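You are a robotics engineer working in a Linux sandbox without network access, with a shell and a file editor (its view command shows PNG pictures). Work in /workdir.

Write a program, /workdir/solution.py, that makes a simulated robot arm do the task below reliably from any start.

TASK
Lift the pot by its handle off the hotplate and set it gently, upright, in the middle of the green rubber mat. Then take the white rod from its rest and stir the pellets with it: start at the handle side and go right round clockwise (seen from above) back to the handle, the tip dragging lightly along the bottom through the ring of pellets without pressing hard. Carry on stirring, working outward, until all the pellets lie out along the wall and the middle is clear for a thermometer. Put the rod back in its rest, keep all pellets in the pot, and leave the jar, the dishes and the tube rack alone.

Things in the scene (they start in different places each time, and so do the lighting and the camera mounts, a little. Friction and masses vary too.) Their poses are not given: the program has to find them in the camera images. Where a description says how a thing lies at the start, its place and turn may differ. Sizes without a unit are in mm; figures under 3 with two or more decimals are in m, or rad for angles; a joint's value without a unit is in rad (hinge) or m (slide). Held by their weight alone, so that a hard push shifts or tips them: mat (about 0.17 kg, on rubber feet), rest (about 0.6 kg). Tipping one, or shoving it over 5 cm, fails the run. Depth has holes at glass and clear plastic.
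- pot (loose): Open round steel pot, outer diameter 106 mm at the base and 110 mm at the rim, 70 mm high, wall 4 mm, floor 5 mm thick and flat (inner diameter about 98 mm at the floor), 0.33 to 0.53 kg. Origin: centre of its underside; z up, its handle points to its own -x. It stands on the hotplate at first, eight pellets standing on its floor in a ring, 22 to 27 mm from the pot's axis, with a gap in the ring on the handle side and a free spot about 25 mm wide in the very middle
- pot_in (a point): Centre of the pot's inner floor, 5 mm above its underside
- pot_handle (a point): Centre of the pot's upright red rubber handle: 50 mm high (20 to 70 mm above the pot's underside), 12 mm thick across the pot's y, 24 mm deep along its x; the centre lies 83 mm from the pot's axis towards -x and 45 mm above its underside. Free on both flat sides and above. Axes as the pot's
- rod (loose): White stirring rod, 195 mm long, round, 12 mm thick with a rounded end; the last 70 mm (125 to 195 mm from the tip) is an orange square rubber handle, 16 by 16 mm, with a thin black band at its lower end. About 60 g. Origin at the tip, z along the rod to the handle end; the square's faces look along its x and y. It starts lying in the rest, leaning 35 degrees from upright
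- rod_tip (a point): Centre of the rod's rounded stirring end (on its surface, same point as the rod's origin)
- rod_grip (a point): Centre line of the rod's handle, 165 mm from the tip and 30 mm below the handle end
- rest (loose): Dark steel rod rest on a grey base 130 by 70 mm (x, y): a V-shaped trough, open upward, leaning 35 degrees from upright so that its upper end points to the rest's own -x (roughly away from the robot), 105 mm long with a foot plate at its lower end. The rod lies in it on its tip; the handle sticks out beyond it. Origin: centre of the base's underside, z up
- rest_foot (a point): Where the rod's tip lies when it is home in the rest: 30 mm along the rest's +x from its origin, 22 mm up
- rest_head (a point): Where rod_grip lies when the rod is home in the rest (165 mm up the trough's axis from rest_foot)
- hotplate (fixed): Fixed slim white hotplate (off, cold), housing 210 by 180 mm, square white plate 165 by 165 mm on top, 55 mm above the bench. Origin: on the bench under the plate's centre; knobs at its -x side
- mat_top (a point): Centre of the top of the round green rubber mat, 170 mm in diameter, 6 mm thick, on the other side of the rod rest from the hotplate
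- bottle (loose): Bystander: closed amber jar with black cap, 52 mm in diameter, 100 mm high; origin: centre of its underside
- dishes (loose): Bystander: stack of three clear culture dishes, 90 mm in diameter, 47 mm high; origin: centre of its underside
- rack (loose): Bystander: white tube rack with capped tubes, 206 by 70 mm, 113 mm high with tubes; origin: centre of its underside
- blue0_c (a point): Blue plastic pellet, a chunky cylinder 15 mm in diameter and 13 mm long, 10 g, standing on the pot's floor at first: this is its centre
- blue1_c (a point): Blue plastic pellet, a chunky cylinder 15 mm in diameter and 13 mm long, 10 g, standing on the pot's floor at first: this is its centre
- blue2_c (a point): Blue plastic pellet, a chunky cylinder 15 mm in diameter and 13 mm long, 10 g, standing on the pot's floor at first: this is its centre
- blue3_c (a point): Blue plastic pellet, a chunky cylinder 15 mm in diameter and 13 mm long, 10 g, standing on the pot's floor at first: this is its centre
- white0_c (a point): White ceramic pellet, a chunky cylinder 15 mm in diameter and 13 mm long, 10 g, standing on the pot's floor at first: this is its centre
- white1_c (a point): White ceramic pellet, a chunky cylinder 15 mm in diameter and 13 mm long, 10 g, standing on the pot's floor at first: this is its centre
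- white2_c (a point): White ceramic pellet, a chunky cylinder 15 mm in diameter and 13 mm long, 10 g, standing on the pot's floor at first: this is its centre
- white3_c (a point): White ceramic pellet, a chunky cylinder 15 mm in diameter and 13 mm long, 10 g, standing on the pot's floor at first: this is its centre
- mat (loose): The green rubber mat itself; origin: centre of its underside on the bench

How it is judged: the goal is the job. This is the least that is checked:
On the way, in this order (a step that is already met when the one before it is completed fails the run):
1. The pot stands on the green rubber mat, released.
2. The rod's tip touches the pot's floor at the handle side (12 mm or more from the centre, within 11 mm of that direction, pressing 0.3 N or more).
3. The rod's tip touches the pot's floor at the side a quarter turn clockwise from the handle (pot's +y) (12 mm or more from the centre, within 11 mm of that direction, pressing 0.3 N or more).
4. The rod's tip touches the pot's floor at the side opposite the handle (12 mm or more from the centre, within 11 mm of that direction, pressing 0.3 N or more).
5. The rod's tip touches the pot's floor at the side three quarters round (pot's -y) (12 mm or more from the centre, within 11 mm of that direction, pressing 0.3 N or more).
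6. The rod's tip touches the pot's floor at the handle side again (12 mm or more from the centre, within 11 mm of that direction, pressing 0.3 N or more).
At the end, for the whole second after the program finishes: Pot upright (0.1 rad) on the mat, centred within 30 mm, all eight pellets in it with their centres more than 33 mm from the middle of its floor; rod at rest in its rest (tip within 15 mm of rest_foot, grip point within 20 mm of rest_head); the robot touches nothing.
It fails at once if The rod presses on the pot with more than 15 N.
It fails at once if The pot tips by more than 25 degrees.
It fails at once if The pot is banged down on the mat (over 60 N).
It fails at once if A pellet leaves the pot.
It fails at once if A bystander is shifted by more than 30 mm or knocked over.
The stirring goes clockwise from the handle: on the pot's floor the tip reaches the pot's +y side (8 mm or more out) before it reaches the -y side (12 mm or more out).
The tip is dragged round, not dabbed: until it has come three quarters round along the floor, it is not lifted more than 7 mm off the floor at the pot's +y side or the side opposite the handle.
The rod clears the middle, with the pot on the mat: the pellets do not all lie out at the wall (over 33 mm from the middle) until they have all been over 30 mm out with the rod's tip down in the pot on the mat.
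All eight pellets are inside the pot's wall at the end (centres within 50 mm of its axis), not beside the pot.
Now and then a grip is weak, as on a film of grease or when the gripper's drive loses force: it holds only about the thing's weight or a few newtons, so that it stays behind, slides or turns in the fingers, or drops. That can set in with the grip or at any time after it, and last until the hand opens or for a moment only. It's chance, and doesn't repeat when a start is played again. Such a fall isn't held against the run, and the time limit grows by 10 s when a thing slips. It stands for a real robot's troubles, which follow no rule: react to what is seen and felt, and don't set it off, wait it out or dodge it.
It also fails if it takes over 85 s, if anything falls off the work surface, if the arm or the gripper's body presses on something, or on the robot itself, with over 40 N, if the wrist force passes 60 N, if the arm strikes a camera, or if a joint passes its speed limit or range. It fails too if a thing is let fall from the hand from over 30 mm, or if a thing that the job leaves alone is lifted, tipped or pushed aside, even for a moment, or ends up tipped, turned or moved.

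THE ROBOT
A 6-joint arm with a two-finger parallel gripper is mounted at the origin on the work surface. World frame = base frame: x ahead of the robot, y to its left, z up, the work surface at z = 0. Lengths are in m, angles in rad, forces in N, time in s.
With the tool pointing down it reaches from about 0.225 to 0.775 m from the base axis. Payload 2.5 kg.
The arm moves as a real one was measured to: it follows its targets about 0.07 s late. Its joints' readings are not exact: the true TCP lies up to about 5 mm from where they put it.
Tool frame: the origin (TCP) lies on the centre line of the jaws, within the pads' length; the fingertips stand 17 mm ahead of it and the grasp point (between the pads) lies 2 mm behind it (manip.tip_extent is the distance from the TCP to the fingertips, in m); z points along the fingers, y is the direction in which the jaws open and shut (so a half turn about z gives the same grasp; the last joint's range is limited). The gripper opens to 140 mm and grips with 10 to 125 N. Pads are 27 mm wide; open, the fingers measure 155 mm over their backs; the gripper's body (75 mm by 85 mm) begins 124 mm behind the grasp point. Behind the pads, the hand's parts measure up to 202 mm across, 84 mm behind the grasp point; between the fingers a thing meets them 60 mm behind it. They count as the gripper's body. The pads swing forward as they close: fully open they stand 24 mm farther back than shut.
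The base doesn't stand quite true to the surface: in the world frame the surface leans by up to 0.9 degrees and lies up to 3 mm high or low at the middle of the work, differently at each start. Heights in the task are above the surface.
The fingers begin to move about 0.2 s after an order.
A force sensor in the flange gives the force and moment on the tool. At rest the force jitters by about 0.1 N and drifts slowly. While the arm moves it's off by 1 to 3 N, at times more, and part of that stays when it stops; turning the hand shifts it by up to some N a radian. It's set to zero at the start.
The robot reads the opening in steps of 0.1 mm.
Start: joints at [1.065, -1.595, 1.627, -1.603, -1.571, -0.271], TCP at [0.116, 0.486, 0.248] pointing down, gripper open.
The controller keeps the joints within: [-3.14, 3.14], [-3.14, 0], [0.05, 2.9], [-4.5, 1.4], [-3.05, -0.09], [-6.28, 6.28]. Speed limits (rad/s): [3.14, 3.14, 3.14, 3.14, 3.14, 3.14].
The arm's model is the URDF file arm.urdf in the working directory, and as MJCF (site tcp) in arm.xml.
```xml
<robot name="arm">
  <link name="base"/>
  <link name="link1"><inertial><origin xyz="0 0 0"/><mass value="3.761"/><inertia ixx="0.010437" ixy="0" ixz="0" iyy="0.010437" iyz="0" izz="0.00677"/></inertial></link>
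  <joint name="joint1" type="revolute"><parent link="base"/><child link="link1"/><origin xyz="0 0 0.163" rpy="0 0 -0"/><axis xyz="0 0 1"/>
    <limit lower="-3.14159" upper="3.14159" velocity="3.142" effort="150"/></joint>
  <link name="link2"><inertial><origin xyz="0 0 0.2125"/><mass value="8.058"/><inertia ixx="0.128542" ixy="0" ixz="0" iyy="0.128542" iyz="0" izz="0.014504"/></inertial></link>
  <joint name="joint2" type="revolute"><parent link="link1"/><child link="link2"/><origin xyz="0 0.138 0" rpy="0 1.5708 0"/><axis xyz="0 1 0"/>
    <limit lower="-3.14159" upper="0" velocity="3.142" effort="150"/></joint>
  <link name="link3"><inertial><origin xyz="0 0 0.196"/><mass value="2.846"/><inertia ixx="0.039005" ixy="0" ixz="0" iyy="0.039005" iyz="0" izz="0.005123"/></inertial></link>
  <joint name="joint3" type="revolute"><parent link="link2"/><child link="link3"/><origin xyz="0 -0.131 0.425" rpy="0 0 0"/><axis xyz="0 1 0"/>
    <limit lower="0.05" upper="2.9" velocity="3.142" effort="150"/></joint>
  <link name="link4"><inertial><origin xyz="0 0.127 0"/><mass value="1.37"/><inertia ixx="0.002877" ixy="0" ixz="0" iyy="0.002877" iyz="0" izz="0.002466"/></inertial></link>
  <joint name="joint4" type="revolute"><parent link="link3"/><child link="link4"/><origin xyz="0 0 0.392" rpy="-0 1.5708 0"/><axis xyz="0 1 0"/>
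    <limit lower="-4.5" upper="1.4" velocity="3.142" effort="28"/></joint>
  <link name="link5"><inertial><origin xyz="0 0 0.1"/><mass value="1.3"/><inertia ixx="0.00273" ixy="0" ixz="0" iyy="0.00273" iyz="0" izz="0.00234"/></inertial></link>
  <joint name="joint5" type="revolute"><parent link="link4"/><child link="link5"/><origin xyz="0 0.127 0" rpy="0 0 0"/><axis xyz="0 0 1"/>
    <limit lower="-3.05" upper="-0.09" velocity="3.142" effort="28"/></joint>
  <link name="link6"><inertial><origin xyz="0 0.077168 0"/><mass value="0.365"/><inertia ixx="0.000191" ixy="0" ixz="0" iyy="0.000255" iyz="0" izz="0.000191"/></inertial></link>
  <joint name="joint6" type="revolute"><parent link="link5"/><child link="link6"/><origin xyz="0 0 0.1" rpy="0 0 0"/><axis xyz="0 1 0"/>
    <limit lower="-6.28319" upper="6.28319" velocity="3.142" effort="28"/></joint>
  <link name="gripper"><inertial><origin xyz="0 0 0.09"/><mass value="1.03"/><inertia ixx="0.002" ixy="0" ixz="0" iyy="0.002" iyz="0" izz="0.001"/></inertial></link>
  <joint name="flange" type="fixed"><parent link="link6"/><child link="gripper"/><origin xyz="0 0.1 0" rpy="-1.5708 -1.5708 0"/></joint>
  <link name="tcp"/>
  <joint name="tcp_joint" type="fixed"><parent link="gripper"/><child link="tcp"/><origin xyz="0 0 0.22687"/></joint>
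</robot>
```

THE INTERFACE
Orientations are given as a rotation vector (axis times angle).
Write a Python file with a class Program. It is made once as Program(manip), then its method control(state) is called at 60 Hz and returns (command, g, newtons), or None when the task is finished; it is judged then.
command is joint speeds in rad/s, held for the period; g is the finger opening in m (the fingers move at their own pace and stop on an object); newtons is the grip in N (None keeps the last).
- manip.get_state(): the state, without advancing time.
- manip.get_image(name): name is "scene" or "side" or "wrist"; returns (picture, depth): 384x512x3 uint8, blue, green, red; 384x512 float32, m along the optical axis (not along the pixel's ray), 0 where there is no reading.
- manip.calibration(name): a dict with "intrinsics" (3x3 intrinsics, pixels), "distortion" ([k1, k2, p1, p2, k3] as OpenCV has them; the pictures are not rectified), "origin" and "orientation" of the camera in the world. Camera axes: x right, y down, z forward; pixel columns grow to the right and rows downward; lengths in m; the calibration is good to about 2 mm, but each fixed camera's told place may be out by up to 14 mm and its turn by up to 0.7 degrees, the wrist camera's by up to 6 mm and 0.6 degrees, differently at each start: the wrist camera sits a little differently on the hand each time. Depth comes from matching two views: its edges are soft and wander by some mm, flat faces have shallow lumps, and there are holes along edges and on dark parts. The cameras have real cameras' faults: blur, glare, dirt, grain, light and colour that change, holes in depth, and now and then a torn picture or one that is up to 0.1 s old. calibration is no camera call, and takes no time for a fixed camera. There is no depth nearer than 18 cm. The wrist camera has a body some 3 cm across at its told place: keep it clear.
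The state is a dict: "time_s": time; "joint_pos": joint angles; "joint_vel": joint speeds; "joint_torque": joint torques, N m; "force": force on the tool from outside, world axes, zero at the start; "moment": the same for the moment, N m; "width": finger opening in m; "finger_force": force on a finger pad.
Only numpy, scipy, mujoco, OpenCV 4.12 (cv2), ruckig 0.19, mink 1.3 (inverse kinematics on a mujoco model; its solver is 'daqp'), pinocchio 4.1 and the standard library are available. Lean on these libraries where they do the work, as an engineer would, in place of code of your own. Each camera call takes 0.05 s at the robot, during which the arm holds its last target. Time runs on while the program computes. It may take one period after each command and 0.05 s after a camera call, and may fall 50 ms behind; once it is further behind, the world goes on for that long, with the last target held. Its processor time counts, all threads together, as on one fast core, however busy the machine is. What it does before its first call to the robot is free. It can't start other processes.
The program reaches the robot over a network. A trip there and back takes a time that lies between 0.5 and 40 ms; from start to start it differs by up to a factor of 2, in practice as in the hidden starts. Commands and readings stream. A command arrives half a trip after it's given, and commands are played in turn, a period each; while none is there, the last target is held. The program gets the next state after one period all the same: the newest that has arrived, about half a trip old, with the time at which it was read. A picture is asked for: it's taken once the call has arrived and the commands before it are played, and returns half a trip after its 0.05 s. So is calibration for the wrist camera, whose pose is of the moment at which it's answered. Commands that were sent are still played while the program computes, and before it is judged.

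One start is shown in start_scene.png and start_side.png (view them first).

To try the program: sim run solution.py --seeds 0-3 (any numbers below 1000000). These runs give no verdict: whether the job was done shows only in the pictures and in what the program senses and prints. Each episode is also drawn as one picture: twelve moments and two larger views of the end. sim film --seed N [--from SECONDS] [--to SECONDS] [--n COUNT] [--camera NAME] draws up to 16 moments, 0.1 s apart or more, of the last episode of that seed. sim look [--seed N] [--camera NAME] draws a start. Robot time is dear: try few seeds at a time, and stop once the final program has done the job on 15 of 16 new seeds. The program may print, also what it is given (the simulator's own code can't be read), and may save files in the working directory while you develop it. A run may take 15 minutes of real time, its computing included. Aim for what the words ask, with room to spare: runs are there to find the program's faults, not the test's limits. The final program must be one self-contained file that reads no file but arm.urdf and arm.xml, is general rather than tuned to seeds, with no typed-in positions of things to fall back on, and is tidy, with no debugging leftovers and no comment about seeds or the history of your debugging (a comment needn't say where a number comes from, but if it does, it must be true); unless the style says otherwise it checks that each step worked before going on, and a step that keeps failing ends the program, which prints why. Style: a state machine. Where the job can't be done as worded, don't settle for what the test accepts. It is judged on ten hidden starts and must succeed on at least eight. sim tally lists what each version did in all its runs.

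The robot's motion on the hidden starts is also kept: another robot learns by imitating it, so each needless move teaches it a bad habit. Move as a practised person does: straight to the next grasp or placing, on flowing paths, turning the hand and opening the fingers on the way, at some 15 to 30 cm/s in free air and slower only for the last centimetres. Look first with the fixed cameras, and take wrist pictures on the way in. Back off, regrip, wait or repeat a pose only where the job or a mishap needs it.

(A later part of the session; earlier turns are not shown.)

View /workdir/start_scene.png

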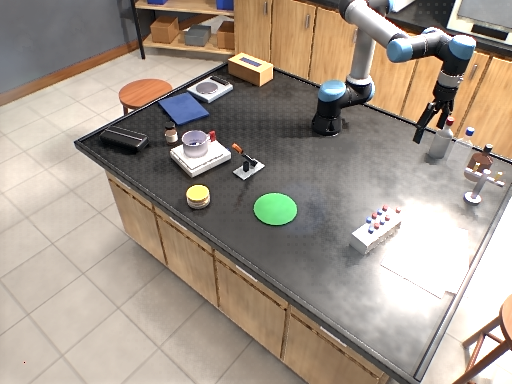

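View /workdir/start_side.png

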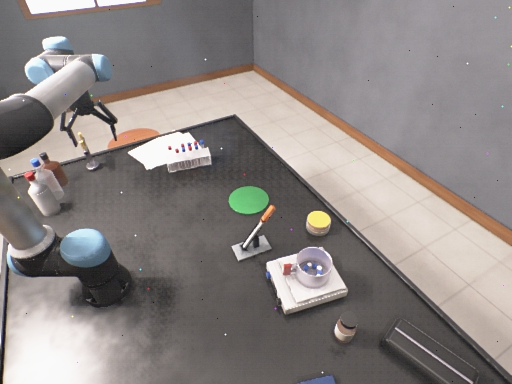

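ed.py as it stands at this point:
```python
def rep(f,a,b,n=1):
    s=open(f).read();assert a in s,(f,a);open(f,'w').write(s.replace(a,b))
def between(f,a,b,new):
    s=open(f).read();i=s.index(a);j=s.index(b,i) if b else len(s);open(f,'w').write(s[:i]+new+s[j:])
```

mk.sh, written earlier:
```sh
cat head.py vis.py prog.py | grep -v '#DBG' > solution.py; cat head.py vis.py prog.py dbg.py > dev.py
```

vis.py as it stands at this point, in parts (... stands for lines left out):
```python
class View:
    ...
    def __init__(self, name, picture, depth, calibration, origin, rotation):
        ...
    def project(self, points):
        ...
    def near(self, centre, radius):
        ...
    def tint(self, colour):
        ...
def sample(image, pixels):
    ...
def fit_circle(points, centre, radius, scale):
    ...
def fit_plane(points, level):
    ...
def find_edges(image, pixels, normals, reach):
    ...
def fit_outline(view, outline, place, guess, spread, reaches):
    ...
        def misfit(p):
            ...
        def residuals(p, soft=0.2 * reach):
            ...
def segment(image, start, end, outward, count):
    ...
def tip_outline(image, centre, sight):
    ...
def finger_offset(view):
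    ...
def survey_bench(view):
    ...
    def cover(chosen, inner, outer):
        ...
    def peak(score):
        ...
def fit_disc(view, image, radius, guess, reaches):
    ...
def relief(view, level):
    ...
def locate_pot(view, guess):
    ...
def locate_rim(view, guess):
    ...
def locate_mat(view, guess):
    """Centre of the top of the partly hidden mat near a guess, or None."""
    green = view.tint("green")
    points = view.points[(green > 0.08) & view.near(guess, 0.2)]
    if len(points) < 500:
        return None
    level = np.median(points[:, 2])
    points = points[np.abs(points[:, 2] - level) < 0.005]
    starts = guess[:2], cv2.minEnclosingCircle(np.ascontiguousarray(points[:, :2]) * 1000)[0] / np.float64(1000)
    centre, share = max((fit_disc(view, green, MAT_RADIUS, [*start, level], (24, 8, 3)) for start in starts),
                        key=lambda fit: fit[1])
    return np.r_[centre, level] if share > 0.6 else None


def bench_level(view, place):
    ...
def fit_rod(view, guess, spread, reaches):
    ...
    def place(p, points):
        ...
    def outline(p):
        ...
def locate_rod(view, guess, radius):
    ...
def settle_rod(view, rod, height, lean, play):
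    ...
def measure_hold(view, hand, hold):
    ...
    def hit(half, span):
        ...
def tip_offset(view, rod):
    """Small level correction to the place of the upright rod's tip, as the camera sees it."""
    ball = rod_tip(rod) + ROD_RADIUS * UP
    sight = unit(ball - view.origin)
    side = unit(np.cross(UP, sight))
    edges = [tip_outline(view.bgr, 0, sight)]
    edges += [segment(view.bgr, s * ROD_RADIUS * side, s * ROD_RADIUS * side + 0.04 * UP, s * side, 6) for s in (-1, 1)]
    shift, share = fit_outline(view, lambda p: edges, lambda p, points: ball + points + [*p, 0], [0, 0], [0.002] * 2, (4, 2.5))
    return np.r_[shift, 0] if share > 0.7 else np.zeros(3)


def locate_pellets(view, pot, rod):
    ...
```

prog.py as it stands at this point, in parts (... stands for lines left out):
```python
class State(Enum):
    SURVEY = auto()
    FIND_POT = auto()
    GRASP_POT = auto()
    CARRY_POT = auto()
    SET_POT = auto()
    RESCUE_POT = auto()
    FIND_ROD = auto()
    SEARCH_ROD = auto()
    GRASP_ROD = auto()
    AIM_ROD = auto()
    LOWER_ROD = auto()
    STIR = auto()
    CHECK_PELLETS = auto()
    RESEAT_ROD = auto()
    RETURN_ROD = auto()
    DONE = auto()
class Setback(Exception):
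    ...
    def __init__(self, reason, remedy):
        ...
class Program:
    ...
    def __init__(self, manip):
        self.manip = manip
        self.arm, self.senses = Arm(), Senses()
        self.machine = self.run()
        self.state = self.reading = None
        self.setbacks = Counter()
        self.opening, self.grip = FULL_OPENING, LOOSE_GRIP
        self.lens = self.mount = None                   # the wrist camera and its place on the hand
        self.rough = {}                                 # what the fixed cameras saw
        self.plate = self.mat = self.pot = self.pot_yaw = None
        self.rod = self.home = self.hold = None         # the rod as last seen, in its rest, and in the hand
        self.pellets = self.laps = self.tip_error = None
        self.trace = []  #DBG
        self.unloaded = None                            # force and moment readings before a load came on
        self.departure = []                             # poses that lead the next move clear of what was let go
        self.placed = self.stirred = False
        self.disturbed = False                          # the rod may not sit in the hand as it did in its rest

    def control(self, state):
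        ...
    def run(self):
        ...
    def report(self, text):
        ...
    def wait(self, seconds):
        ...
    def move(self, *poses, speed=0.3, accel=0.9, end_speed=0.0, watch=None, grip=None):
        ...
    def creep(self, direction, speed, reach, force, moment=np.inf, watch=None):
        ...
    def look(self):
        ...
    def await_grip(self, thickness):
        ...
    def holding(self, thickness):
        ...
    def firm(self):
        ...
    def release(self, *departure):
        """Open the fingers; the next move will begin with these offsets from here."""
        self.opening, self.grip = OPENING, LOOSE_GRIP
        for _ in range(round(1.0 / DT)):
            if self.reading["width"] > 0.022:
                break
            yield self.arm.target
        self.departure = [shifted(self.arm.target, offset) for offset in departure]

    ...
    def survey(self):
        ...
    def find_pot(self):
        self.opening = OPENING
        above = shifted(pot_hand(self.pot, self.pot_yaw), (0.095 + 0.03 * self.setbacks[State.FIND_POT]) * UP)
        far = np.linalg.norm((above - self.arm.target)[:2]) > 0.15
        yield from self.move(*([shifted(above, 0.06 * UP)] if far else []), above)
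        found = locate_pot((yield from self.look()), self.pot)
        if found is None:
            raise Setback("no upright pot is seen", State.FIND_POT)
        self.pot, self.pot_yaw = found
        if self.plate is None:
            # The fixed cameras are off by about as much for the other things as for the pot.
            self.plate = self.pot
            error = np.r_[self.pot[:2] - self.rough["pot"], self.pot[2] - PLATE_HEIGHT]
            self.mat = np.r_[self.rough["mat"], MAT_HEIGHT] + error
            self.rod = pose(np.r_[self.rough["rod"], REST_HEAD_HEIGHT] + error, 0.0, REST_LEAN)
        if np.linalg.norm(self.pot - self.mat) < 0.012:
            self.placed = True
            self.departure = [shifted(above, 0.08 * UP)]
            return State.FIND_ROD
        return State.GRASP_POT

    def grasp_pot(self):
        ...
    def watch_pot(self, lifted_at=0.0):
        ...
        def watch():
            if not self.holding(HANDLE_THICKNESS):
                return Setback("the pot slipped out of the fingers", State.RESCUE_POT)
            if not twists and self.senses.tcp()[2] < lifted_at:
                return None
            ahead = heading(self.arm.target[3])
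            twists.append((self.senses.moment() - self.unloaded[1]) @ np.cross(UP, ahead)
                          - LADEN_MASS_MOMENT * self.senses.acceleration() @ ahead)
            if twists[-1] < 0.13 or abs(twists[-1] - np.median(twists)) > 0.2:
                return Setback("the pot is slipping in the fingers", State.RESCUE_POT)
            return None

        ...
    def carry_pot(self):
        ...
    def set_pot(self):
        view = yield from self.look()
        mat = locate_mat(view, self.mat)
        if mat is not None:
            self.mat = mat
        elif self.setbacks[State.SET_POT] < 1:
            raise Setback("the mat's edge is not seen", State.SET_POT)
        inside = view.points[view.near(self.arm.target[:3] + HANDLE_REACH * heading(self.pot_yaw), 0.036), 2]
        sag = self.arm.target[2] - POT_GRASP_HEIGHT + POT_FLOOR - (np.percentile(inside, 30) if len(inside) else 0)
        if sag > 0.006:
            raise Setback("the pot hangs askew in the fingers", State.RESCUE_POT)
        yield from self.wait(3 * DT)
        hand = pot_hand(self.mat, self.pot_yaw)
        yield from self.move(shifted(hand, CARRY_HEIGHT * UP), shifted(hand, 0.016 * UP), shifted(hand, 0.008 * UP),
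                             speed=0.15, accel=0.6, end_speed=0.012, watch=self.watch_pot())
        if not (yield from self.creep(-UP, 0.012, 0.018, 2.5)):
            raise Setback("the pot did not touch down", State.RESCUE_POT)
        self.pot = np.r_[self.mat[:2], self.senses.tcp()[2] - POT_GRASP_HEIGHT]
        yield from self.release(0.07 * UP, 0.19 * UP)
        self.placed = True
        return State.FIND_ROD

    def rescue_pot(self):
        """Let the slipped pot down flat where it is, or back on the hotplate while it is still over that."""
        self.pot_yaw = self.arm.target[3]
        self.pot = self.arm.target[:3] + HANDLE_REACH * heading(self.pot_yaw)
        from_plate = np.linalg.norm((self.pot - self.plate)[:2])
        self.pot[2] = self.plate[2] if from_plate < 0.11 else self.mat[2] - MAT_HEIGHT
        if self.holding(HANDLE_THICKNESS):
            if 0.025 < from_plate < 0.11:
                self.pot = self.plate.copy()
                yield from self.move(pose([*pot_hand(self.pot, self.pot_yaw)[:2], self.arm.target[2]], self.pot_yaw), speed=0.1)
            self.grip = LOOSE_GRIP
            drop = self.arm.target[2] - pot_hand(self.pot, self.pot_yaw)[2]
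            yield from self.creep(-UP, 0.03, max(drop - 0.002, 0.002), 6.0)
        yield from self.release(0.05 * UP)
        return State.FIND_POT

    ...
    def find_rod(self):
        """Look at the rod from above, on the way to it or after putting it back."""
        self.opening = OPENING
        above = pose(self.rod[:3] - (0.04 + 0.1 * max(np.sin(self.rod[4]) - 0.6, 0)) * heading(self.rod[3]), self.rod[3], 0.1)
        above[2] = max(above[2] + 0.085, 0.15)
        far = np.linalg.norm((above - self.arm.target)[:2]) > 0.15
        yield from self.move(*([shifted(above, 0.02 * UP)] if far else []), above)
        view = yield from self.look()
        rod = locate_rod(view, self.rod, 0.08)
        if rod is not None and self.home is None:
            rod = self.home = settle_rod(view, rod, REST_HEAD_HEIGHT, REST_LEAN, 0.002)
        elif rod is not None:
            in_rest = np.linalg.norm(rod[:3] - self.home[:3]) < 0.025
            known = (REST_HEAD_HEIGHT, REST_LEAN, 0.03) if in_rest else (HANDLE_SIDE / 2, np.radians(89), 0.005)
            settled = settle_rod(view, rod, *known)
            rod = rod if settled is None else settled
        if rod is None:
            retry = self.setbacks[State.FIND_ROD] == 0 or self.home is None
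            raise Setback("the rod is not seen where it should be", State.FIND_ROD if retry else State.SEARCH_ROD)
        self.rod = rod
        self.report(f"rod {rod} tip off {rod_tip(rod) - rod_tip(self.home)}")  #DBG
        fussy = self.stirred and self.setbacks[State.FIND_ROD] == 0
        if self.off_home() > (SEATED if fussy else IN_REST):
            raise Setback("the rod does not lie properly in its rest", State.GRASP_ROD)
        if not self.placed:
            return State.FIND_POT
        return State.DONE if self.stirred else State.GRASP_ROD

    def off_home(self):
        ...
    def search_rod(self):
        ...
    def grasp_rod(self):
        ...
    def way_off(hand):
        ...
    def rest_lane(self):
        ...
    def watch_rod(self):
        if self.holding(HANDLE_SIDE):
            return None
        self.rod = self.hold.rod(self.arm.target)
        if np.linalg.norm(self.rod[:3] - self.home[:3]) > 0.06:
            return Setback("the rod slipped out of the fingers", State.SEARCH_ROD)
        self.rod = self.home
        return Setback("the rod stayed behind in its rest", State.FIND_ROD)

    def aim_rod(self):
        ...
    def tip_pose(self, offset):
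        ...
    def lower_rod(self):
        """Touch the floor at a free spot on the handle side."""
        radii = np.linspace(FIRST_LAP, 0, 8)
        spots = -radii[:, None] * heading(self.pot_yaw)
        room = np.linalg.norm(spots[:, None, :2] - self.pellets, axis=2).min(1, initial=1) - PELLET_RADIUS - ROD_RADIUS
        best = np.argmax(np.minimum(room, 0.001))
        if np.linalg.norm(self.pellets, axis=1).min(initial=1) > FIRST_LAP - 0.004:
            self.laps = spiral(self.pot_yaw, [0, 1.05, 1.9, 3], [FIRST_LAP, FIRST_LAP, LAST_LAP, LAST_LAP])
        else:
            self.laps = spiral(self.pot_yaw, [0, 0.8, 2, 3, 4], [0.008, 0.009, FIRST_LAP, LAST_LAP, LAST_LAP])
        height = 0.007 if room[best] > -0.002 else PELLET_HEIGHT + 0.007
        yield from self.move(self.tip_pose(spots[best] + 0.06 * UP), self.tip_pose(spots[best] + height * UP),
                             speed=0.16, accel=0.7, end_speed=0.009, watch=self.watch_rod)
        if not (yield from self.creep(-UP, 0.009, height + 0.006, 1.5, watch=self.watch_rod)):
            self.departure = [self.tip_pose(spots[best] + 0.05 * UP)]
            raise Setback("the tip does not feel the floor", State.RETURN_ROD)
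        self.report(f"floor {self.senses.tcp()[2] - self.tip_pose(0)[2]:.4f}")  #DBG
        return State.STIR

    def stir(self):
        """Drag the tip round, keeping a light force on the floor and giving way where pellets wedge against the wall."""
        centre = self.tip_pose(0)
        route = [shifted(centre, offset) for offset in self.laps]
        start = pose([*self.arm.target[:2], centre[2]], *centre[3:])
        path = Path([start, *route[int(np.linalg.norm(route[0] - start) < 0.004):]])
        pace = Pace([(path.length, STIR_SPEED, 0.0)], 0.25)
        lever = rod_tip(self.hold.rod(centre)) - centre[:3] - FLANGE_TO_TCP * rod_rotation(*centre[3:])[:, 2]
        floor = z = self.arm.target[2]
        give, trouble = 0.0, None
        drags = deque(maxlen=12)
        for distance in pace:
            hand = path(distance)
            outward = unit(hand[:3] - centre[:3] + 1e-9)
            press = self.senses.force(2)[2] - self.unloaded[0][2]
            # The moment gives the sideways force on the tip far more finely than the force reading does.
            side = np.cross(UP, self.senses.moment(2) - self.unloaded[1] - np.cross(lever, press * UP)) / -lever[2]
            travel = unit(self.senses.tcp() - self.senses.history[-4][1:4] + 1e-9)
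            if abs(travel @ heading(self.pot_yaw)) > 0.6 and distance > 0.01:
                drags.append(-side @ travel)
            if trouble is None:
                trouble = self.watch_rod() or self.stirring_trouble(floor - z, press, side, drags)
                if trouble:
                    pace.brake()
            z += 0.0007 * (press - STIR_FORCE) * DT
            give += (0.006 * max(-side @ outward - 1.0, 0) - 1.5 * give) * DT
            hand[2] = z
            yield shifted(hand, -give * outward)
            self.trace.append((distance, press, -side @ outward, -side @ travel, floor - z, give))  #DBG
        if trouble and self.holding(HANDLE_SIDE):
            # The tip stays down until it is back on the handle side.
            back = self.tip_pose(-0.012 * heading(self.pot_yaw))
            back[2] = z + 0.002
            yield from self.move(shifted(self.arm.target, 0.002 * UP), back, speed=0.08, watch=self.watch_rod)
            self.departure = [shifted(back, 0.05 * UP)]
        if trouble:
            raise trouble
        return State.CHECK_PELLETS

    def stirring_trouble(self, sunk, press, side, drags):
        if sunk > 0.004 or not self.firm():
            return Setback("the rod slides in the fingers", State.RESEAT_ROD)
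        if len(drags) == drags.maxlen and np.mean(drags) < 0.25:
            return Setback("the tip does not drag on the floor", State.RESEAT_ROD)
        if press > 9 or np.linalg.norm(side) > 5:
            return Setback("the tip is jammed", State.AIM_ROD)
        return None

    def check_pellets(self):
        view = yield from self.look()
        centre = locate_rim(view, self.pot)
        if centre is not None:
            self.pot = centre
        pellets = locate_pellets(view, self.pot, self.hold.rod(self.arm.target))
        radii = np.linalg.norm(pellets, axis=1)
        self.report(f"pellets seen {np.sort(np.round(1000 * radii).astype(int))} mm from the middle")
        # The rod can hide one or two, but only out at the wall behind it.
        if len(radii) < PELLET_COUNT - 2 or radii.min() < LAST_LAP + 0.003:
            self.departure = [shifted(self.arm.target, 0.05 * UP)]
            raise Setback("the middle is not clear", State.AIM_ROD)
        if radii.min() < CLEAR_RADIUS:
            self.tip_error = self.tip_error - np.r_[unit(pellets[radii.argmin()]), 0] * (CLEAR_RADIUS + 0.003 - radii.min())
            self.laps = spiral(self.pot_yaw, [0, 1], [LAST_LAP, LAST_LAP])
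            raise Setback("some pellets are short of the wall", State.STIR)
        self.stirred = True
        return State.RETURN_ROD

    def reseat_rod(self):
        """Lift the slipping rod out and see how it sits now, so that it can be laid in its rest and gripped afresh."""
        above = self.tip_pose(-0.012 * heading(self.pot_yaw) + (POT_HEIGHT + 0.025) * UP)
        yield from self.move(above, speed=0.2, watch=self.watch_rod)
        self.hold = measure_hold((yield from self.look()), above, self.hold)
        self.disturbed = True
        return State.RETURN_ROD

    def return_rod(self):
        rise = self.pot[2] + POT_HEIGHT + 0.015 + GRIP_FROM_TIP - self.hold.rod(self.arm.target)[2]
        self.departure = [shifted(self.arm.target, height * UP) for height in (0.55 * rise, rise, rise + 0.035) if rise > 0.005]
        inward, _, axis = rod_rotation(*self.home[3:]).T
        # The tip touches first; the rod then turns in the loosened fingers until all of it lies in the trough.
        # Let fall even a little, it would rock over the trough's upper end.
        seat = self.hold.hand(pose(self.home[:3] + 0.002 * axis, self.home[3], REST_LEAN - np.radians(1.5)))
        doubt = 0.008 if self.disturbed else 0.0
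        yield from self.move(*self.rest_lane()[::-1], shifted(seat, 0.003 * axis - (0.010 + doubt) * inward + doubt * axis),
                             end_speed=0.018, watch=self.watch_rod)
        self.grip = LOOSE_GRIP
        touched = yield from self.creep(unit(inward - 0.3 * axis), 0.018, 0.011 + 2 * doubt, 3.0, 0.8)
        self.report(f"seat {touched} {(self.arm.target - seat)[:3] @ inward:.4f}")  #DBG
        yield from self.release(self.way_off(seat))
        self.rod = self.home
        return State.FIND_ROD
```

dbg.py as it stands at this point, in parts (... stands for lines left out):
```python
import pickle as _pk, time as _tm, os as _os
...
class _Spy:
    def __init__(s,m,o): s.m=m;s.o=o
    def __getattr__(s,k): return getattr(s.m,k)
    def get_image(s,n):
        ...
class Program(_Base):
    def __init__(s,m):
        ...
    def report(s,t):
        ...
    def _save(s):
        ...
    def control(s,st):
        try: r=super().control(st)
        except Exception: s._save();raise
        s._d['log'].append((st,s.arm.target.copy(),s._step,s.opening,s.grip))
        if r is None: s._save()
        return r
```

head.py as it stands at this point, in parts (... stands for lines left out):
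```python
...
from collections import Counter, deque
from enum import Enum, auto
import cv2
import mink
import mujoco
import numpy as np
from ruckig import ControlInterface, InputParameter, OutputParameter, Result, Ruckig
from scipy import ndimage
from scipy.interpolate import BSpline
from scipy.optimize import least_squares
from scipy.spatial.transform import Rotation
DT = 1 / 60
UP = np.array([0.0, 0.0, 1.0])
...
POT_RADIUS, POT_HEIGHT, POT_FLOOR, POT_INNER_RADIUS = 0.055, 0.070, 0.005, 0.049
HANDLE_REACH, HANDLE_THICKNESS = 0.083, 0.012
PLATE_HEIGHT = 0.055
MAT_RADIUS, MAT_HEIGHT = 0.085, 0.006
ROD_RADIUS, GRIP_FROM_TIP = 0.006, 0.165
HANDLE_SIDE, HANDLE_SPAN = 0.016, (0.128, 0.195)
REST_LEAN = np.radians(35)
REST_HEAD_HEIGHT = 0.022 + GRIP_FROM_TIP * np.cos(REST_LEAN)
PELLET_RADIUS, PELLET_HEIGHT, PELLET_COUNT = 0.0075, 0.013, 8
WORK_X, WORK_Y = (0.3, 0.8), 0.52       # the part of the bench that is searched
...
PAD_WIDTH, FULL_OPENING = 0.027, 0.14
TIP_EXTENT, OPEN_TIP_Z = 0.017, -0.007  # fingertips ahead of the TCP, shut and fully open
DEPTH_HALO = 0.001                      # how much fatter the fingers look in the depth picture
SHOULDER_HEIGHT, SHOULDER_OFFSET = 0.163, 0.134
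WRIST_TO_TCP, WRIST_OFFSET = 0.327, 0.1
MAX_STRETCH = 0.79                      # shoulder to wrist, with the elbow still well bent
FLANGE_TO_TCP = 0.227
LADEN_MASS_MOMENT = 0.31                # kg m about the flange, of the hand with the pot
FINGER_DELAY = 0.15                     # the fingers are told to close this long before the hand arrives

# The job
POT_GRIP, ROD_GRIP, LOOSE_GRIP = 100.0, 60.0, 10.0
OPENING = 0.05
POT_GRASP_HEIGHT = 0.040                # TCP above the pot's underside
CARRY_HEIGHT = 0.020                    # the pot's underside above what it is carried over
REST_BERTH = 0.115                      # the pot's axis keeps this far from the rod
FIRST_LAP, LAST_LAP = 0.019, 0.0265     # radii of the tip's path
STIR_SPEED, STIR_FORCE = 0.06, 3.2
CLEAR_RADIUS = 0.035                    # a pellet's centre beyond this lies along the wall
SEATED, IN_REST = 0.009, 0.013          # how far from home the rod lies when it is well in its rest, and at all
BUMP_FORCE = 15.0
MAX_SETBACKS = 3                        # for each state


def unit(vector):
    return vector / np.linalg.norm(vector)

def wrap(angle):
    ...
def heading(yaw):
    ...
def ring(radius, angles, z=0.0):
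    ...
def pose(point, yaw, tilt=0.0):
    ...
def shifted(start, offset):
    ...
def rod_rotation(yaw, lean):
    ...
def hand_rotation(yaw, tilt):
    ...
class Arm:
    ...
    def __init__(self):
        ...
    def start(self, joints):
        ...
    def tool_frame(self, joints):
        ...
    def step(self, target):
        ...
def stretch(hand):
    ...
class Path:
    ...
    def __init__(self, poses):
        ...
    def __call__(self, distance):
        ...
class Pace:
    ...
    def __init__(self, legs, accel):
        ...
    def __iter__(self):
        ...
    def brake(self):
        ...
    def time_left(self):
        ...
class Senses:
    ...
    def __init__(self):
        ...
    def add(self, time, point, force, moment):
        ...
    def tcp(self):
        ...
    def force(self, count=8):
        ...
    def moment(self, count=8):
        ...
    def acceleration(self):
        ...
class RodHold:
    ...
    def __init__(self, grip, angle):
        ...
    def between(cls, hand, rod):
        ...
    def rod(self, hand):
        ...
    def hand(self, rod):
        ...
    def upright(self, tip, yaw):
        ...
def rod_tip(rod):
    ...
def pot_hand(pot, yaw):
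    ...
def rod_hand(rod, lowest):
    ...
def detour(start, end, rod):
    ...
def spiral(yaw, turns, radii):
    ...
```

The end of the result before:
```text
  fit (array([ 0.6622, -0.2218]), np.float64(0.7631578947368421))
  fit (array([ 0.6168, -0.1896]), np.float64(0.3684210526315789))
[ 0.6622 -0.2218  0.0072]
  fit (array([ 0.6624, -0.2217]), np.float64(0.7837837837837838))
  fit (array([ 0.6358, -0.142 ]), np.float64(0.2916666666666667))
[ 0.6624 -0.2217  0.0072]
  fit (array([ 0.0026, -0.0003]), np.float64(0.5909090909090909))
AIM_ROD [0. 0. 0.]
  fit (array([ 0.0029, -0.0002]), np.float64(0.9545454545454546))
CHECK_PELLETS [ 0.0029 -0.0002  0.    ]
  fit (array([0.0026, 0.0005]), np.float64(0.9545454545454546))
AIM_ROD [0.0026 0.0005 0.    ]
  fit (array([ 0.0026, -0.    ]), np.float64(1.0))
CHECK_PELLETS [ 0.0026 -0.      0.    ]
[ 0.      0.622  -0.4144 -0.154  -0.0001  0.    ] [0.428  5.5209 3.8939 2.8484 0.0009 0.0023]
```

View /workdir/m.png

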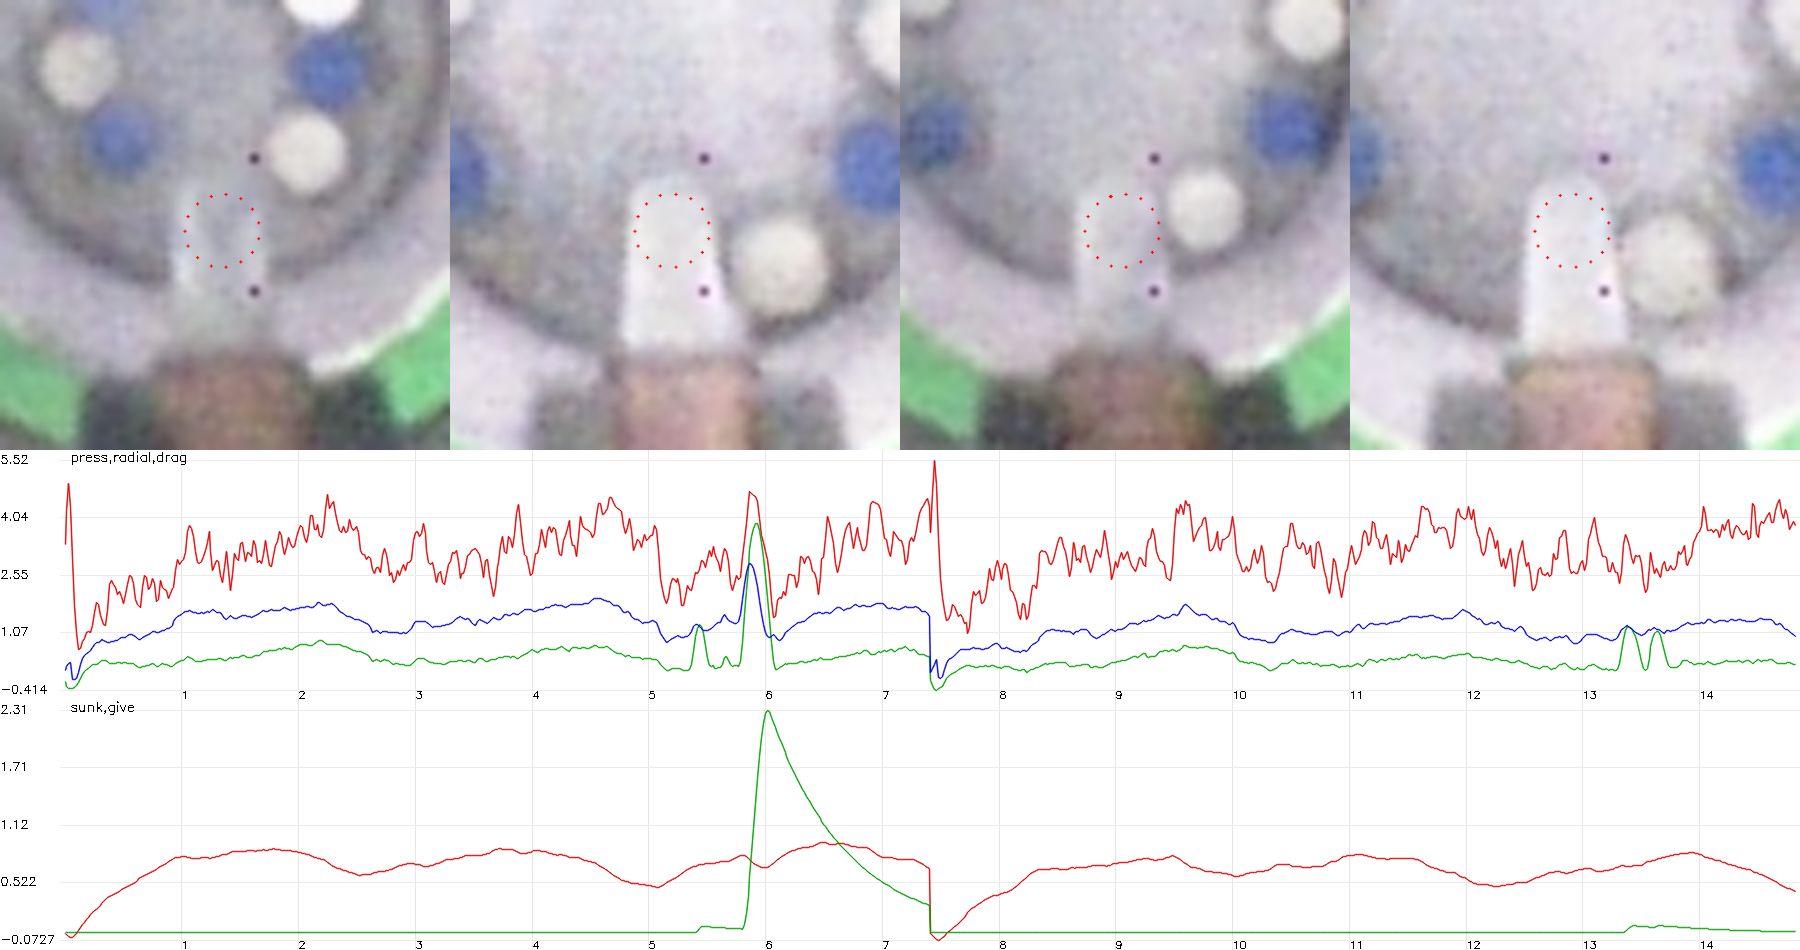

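```bash
cd /workdir; python - <<'E'
from ed import *
rep('vis.py','if share > 0.7 else np.zeros(3)','if share > 0.45 else np.zeros(3)')
rep('vis.py','return np.r_[centre, level] if share > 0.6 else None','return np.r_[centre, level] if share > 0.55 else None')
rep('prog.py','floor = z = self.arm.target[2]','floor = z = self.arm.target[2] - 0.0003')
rep('prog.py','np.linalg.norm(side) > 5','np.linalg.norm(side) > 7')
rep('dbg.py',"        if r is None: s._save()","        if st['time_s']>80: r=None;print('DEV CAP')\n        if r is None: s._save()")
E
sh mk.sh; mv data/r_* old/; cat > run.sh <<'E'
sim run ${2:-dev.py} --seeds $1 > last.txt 2>&1; cat last.txt >> all.txt; grep -vE '^ +[0-9.]+ s  [A-Z_]+$|printed:' last.txt | sed 's/(forces smoothed.*limit)//'
E
sh run.sh 5-8
```

```text
seed 5: ran (33.03 s, 0.3 s of it while the program computed)
  peaks : {'wrist_N': 6.46, 'joint_speed': 0.41}
      5.1 s  setback: the pot is slipping in the fingers
     15.1 s  rod [ 0.5898  0.0708  0.1573 -0.0622  0.6107] tip off [0. 0. 0.]
     18.3 s  hold [ 0.     0.    -0.001] tip [ 0.0005 -0.0001  0.    ] pot-mat [ 0.0007 -0.0009  0.0006] pellets [23.8537 26.     24.7588 27.1662 21.0238 21.8403 23.8537 22.8035]
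     20.2 s  floor -0.0014
     27.8 s  pellets seen [38 38 39 40 40 41 41 42] mm from the middle
     30.3 s  seat True -0.0020
     31.5 s  rod [ 0.5923  0.0716  0.1571 -0.0432  0.6401] tip off [-0.0015 -0.0009  0.0026]
     31.5 s  finished: the pot is on the mat, its middle is clear and the rod is in its rest
    saved data/r_154269725.pkl
seed 6: ran (28.29 s, 0.32 s of it while the program computed)
  peaks : {'wrist_N': 6.3, 'joint_speed': 0.47}
     10.7 s  rod [ 0.6186 -0.0253  0.1611 -0.2078  0.6115] tip off [0. 0. 0.]
     13.8 s  hold [-0.0029  0.     -0.001 ] tip [-0.001   0.0001  0.    ] pot-mat [-0.      0.0017  0.0013] pellets [25.5539 25.2982 26.8701 25.0799 22.2036 25.9615 22.6716 19.4165]
     15.6 s  floor 0.0001
     23.1 s  pellets seen [38 39 39 39 40 40 41 41] mm from the middle
     25.5 s  seat True -0.0021
     26.8 s  rod [ 0.6241 -0.0263  0.1608 -0.212   0.6546] tip off [-0.      0.0007  0.004 ]
     26.8 s  finished: the pot is on the mat, its middle is clear and the rod is in its rest
    saved data/r_154203543.pkl
seed 7: ran (29.49 s, 0.29 s of it while the program computed)
  peaks : {'wrist_N': 5.6, 'joint_speed': 0.48}
     11.5 s  rod [ 0.6185 -0.0666  0.1598 -0.1128  0.6106] tip off [0. 0. 0.]
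     14.8 s  hold [ 0.     0.    -0.001] tip [0.0009 0.0007 0.    ] pot-mat [-0.0011  0.0002  0.0011] pellets [25.02   25.4951 25.807  26.5707 22.0907 22.0227 22.4722 22.4722]
     16.7 s  floor -0.0008
     24.2 s  pellets seen [37 38 38 38 39 40 40 41] mm from the middle
     26.7 s  seat True -0.0022
     28.0 s  rod [ 0.6228 -0.0671  0.1597 -0.1165  0.6505] tip off [-0.001   0.0004  0.0038]
     28.0 s  finished: the pot is on the mat, its middle is clear and the rod is in its rest
    saved data/r_154164505.pkl
seed 8: ran (28.05 s, 0.3 s of it while the program computed)
  peaks : {'wrist_N': 5.26, 'joint_speed': 0.44}
     10.4 s  rod [ 0.6039  0.0159  0.1595 -0.1244  0.6113] tip off [0. 0. 0.]
     13.6 s  hold [ 0.     0.    -0.001] tip [-0.0006  0.0005  0.    ] pot-mat [ 0.0008 -0.0003  0.0002] pellets [24.6982 27.1662 26.     26.1725 23.3238 21.1896 19.105  21.2603]
     15.4 s  floor -0.0001
     22.9 s  pellets seen [37 38 39 39 39 41 41 41] mm from the middle
     25.3 s  seat True -0.0022
     26.6 s  rod [ 0.6062  0.015   0.1593 -0.1318  0.6534] tip off [-0.0032  0.0005  0.004 ]
     26.6 s  finished: the pot is on the mat, its middle is clear and the rod is in its rest
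    saved data/r_154172778.pkl
seed 5 drawn, picture: /workdir/pics/film_26_5.png
seed 6 drawn, picture: /workdir/pics/film_26_6.png
seed 7 drawn, picture: /workdir/pics/film_26_7.png
seed 8 drawn, picture: /workdir/pics/film_26_8.png
4 run
```

```bash
cd /workdir; python pl.py data/r_154269725.pkl 4 9; cp m.png m2.png;  python pl.py data/r_154164505.pkl 25.5 27.5; python -c "
import cv2,numpy as np
a=cv2.imread('m2.png');b=cv2.imread('m.png');cv2.imwrite('m.png',np.vstack([a[:170],a[510:],b[340:850]]))"; sim film --seed 5 --from 4.5 --to 7.5 --n 8 --camera side
```

View /workdir/m.png

```text
picture: /workdir/pics/part_2_5.png
```

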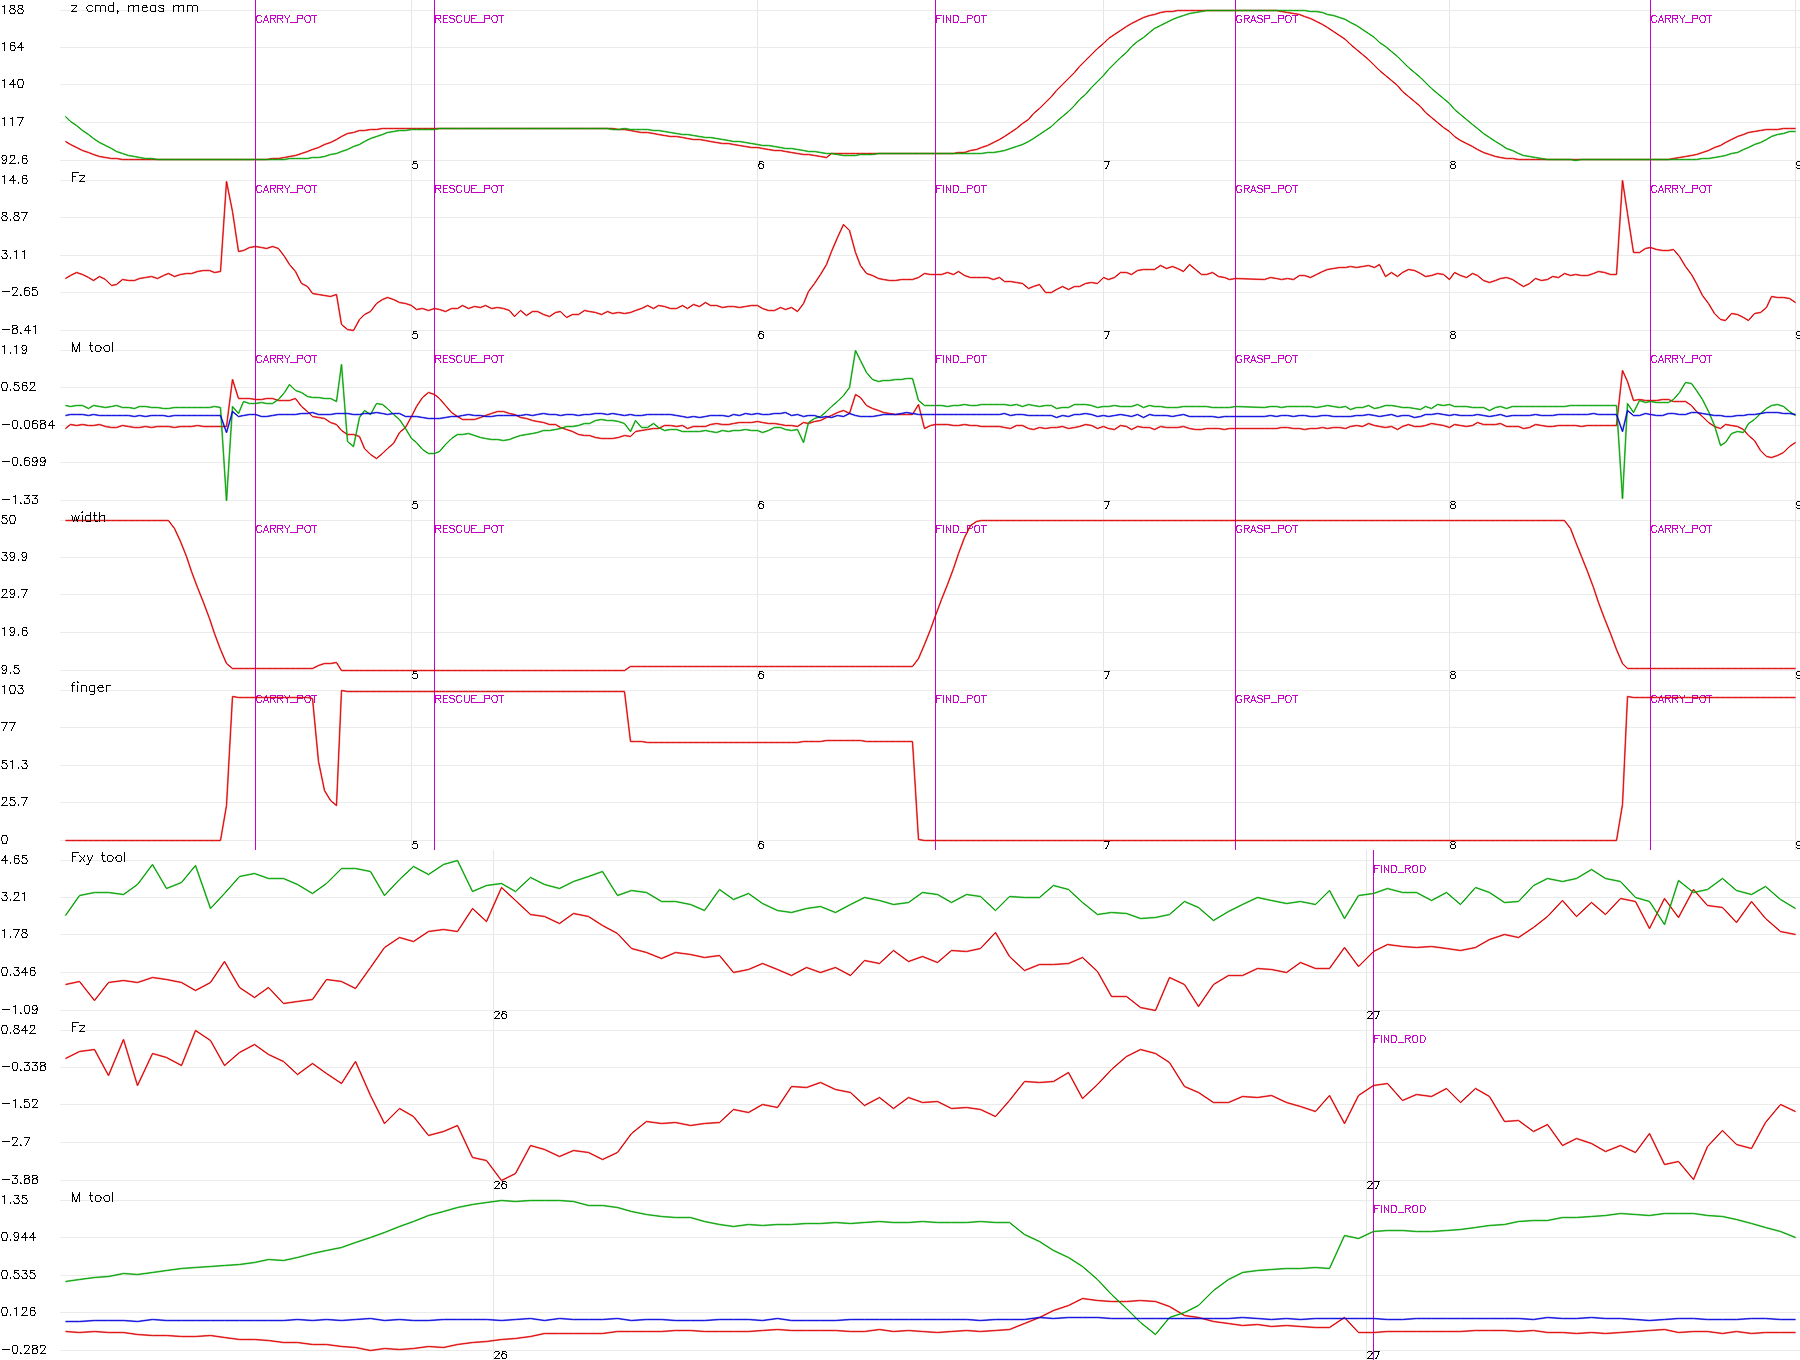

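```bash
cd /workdir; python - <<'E'
from ed import *
between('prog.py','    def move(','    def look(','''    def move(self, *poses, speed=0.3, accel=0.9, end_speed=0.0, gentle=0.0, watch=None, grip=None):
        """Follow a path, its last `gentle` metres slowly, closing the fingers on arrival if given a grip.

        Brakes and raises a Setback when `watch` returns one; without a watch, when the hand bumps into something.
        """
        path = Path([self.arm.target, *self.departure, *poses])
        self.departure = []
        legs = [(path.length, speed, end_speed)]
        if gentle:
            legs = [(path.length - gentle, speed, GENTLE_SPEED), (path.length, GENTLE_SPEED, end_speed)]
        pace, trouble, before = Pace(legs, accel), None, self.senses.force()
        for distance in pace:
            if trouble is None:
                if watch:
                    trouble = watch()
                elif self.opening > 0 and np.linalg.norm(self.senses.force(3) - before) > BUMP_FORCE:
                    self.departure = [path(max(distance - 0.06, 0))]
                    trouble = Setback("the hand bumped into something", State.FIND_ROD if self.placed else State.FIND_POT)
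                if trouble:
                    pace.brake()
                elif grip and pace.time_left() < FINGER_DELAY:
                    self.opening, self.grip = 0.0, grip
            yield path(distance)
        if trouble:
            raise trouble

    def glide(self, direction, speed):
        """Go on slowly while the shake of slowing down dies away, then take the sensor's reading as unloaded."""
        for _ in range(round(0.2 / DT)):
            yield shifted(self.arm.target, speed * DT * direction)
        self.unloaded = self.senses.force(5), self.senses.moment(2)

    def creep(self, direction, speed, reach, force, moment=np.inf, pivot=0.0):
        """Advance until a force or a moment builds up against it, or for a distance. Returns whether it touched.

        The hand tilts by `pivot` for each metre that it advances.
        """
        for _ in range(int(reach / speed / DT)):
            if ((self.unloaded[0] - self.senses.force(2)) @ direction > force
                    or np.linalg.norm(self.senses.moment(2) - self.unloaded[1]) > moment):
                return True
            yield self.arm.target + speed * DT * pose(direction, 0.0, pivot)
        return False

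    def stop_pressing(self, direction):
        """The target runs a little ahead of the arm: take that back."""
        yield shifted(self.arm.target, (self.senses.tcp() - self.arm.target[:3]) @ direction * direction)

''')
rep('head.py','BUMP_FORCE =','GENTLE_SPEED = 0.08\nBUMP_FORCE =')
rep('prog.py','''        if not (yield from self.creep(-UP, 0.012, 0.018, 2.5)):
            raise Setback("the pot did not touch down", State.RESCUE_POT)
''','''        yield from self.glide(-UP, 0.012)
        if not (yield from self.creep(-UP, 0.012, 0.018, 2.5)):
            raise Setback("the pot did not touch down", State.RESCUE_POT)
        yield from self.stop_pressing(-UP)
''')
between('prog.py','''            self.grip = LOOSE_GRIP
            drop''','        yield from self.release(0.05 * UP)','''            # Sunk on its far side, the pot lands on that edge, and the hand then rolls it flat about the edge.
            flat = pot_hand(self.pot, self.pot_yaw)[2]
            yield from self.creep(-UP, 0.025, self.arm.target[2] - flat + 0.005, -1.0)
            roll = -(HANDLE_REACH + POT_RADIUS) * UP - (self.arm.target[2] - self.pot[2]) * heading(self.pot_yaw)
            yield from self.creep(unit(roll), 0.025, self.arm.target[2] - flat + 0.002, 6.0, pivot=-1 / np.linalg.norm(roll))
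            yield from self.stop_pressing(-UP)
''')
rep('prog.py','''            if twists[-1] < 0.13 or''','''            if not self.firm() or twists[-1] < 0.13 or''')
rep('prog.py','''        if not (yield from self.creep(-UP, 0.009, height + 0.006, 1.5, watch=self.watch_rod)):
            self.departure = [self.tip_pose(spots[best] + 0.05 * UP)]
            raise Setback("the tip does not feel the floor", State.RETURN_ROD)
''','''        yield from self.glide(-UP, 0.009)
        if not (yield from self.creep(-UP, 0.009, height + 0.004, 1.5)):
            self.departure = [self.tip_pose(spots[best] + 0.05 * UP)]
            raise self.watch_rod() or Setback("the tip does not feel the floor", State.RESEAT_ROD)
        yield from self.stop_pressing(-UP)
''')
between('prog.py','        # The tip touches first;','        yield from self.release(self.way_off(seat))','''        # Tip first, then laid back until all of it lies in the trough: let fall even a little, it would rock over the end.
        doubt = 0.008 if self.disturbed else 0.0
        steeper = np.radians(1.5) + doubt / GRIP_FROM_TIP
        tip = rod_tip(self.home) + (0.0025 + 0.7 * doubt) * axis - (0.007 + doubt) * inward
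        grip = tip + GRIP_FROM_TIP * rod_rotation(self.home[3], REST_LEAN - steeper)[:, 2]
        seat = self.hold.hand(pose(grip, self.home[3], REST_LEAN - steeper))
        yield from self.move(*self.rest_lane()[::-1], seat, end_speed=0.016, gentle=0.018, watch=self.watch_rod)
        down = unit(inward - 0.3 * axis)
        yield from self.glide(down, 0.016)
        touched = yield from self.creep(down, 0.016, 0.007 + 2 * doubt, 2.5, 0.12)
        a = self.hold.rod(self.arm.target)  #DBG
        laid = yield from self.creep(inward, 0.016, 0.003 + (steeper * GRIP_FROM_TIP + doubt), 3.0, 1.0, 1 / GRIP_FROM_TIP)
        yield from self.stop_pressing(inward)
        b = self.hold.rod(self.arm.target)  #DBG
        self.report(f"seat {touched} {(rod_tip(a) - rod_tip(self.home)) @ rod_rotation(*self.home[3:])} {laid} {(b - self.home)[:3] @ rod_rotation(*self.home[3:])} {b[4]:.3f}")  #DBG
''')
rep('prog.py','''        if self.holding(HANDLE_SIDE):
            return None
        self.rod =''','''        if self.holding(HANDLE_SIDE):
            self.disturbed |= not self.firm()
            if np.linalg.norm(self.senses.force(2) - self.senses.force()) > 4 and self.state is not State.STIR:
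                self.departure = [shifted(self.arm.target, 0.05 * UP)]
                return Setback("the rod knocked against something", State.RESEAT_ROD)
            return None
        self.rod =''')
between('prog.py','''        above = self.tip_pose(-0.012''','        self.hold = measure_hold((yield','''        lowest = self.pot[2] + POT_HEIGHT + 0.035 + GRIP_FROM_TIP
        above = shifted(self.arm.target, max(lowest - self.hold.rod(self.arm.target)[2], 0.05) * UP)
        self.departure = []
        yield from self.move(above, speed=0.2)
        if not self.holding(HANDLE_SIDE):
            raise self.watch_rod()
''')
rep('prog.py','''            self.departure = [self.tip_pose(spots[best] + 0.05 * UP)]
            raise self''','''            raise self''')
rep('prog.py','''                self.departure = [shifted(self.arm.target, 0.05 * UP)]
                return Setback("the rod knocked''','''                return Setback("the rod knocked''')
rep('prog.py','''            self.departure = [shifted(back, 0.05 * UP)]
''','')
rep('prog.py','''            self.departure = [shifted(self.arm.target, 0.05 * UP)]
            raise Setback("the middle''','''            raise Setback("the middle''')
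rep('prog.py','POT_GRIP, ROD','POT_GRIP, ROD') if 0 else None
rep('head.py','POT_GRIP, ROD_GRIP, LOOSE_GRIP = 100.0, 60.0, 10.0','POT_GRIP, ROD_GRIP = 100.0, 60.0')
rep('prog.py','FULL_OPENING, LOOSE_GRIP','FULL_OPENING, POT_GRIP')
rep('prog.py','self.opening, self.grip = OPENING, LOOSE_GRIP','self.opening = OPENING')
E
sh mk.sh; mv data/r_* old/; sh run.sh 12-15
```

```text
seed 12: ran (30.24 s, 0.29 s of it while the program computed)
  peaks : {'wrist_N': 6.32, 'joint_speed': 0.4}
     11.5 s  rod [ 0.5806  0.0312  0.1566 -0.1718  0.6104] tip off [0. 0. 0.]
     14.9 s  hold [-0.0028  0.      0.005 ] tip [-0.0007  0.      0.    ] pot-mat [-0.0004  0.0015  0.0003] pellets [26.0192 27.2029 25.2389 24.8395 22.4722 22.0227 22.1359 22.0227]
     16.9 s  floor -0.0017
     24.4 s  pellets seen [37 38 39 39 40 41 42 42] mm from the middle
     27.5 s  seat True [ 0.0019 -0.     -0.0002] True [-0.      0.     -0.0002] 0.607
     28.8 s  rod [ 0.5794  0.0316  0.1563 -0.1762  0.607 ] tip off [-0.0007  0.0008 -0.0006]
     28.8 s  finished: the pot is on the mat, its middle is clear and the rod is in its rest
    saved data/r_155264767.pkl
seed 13: ran (31.46 s, 0.3 s of it while the program computed)
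  peaks : {'wrist_N': 6.92, 'joint_speed': 0.42}
      6.9 s  setback: the mat's edge is not seen
     10.8 s  rod [ 0.5726  0.0172  0.1593 -0.1759  0.6101] tip off [0. 0. 0.]
     14.1 s  hold [ 0.     0.    -0.004] tip [0.0001 0.0004 0.    ] pot-mat [ 0.0015 -0.001   0.0025] pellets [25.2982 25.5539 24.7588 26.0768 24.1661 22.0227 20.8087 21.4009]
     16.0 s  floor -0.0011
     23.5 s  pellets seen [38 38 39 39 40 40 41 41] mm from the middle
     24.4 s  setback: the rod knocked against something
     28.7 s  seat True [0.0021 0.     0.003 ] True [0.0004 0.     0.0025] 0.611
     30.0 s  rod [ 0.5773  0.0157  0.1591 -0.1887  0.6582] tip off [-0.0014  0.0008  0.0045]
     30.0 s  finished: the pot is on the mat, its middle is clear and the rod is in its rest
    saved data/r_155331330.pkl
seed 14: ran (29.37 s, 0.31 s of it while the program computed)
  peaks : {'wrist_N': 6.87, 'joint_speed': 0.43}
     11.1 s  rod [0.5015 0.1267 0.1546 0.0471 0.6104] tip off [0. 0. 0.]
     14.2 s  hold [0.    0.    0.002] tip [-0.0004 -0.0004  0.    ] pot-mat [-0.0006  0.0017  0.    ] pellets [26.0192 24.8395 26.5707 25.807  22.4722 21.4009 23.0868 24.7386]
     16.2 s  floor -0.0015
     23.7 s  pellets seen [38 38 38 39 39 40 40 43] mm from the middle
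     26.6 s  seat True [ 0.0014  0.     -0.    ] True [ 0.0003 -0.     -0.0001] 0.612
     27.9 s  rod [0.5005 0.1267 0.1544 0.0507 0.6051] tip off [-0.0003 -0.0003 -0.0007]
     27.9 s  finished: the pot is on the mat, its middle is clear and the rod is in its rest
    saved data/r_155264089.pkl
seed 15: ran (28.91 s, 0.28 s of it while the program computed)
  peaks : {'wrist_N': 5.88, 'joint_speed': 0.42}
     10.5 s  rod [ 0.5907 -0.0496  0.1543 -0.0121  0.6116] tip off [0. 0. 0.]
     13.8 s  hold [-0.0029  0.     -0.001 ] tip [ 0.0005 -0.0006  0.    ] pot-mat [-0.0007  0.0012  0.0019] pellets [25.2982 25.2389 26.1725 26.1725 19.9249 21.0238 22.6716 24.5967]
     15.6 s  floor -0.0008
     23.1 s  pellets seen [37 37 38 38 40 40 40 40] mm from the middle
     26.1 s  seat True [ 0.0019 -0.     -0.0002] True [-0.0002 -0.     -0.0002] 0.607
     27.4 s  rod [ 0.5911 -0.0494  0.1541 -0.0088  0.6252] tip off [-0.0014 -0.0001  0.0012]
     27.4 s  finished: the pot is on the mat, its middle is clear and the rod is in its rest
    saved data/r_155253589.pkl
seed 12 drawn, picture: /workdir/pics/film_30_12.png
seed 13 drawn, picture: /workdir/pics/film_30_13.png
seed 14 drawn, picture: /workdir/pics/film_30_14.png
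seed 15 drawn, picture: /workdir/pics/film_30_15.png
4 run
```

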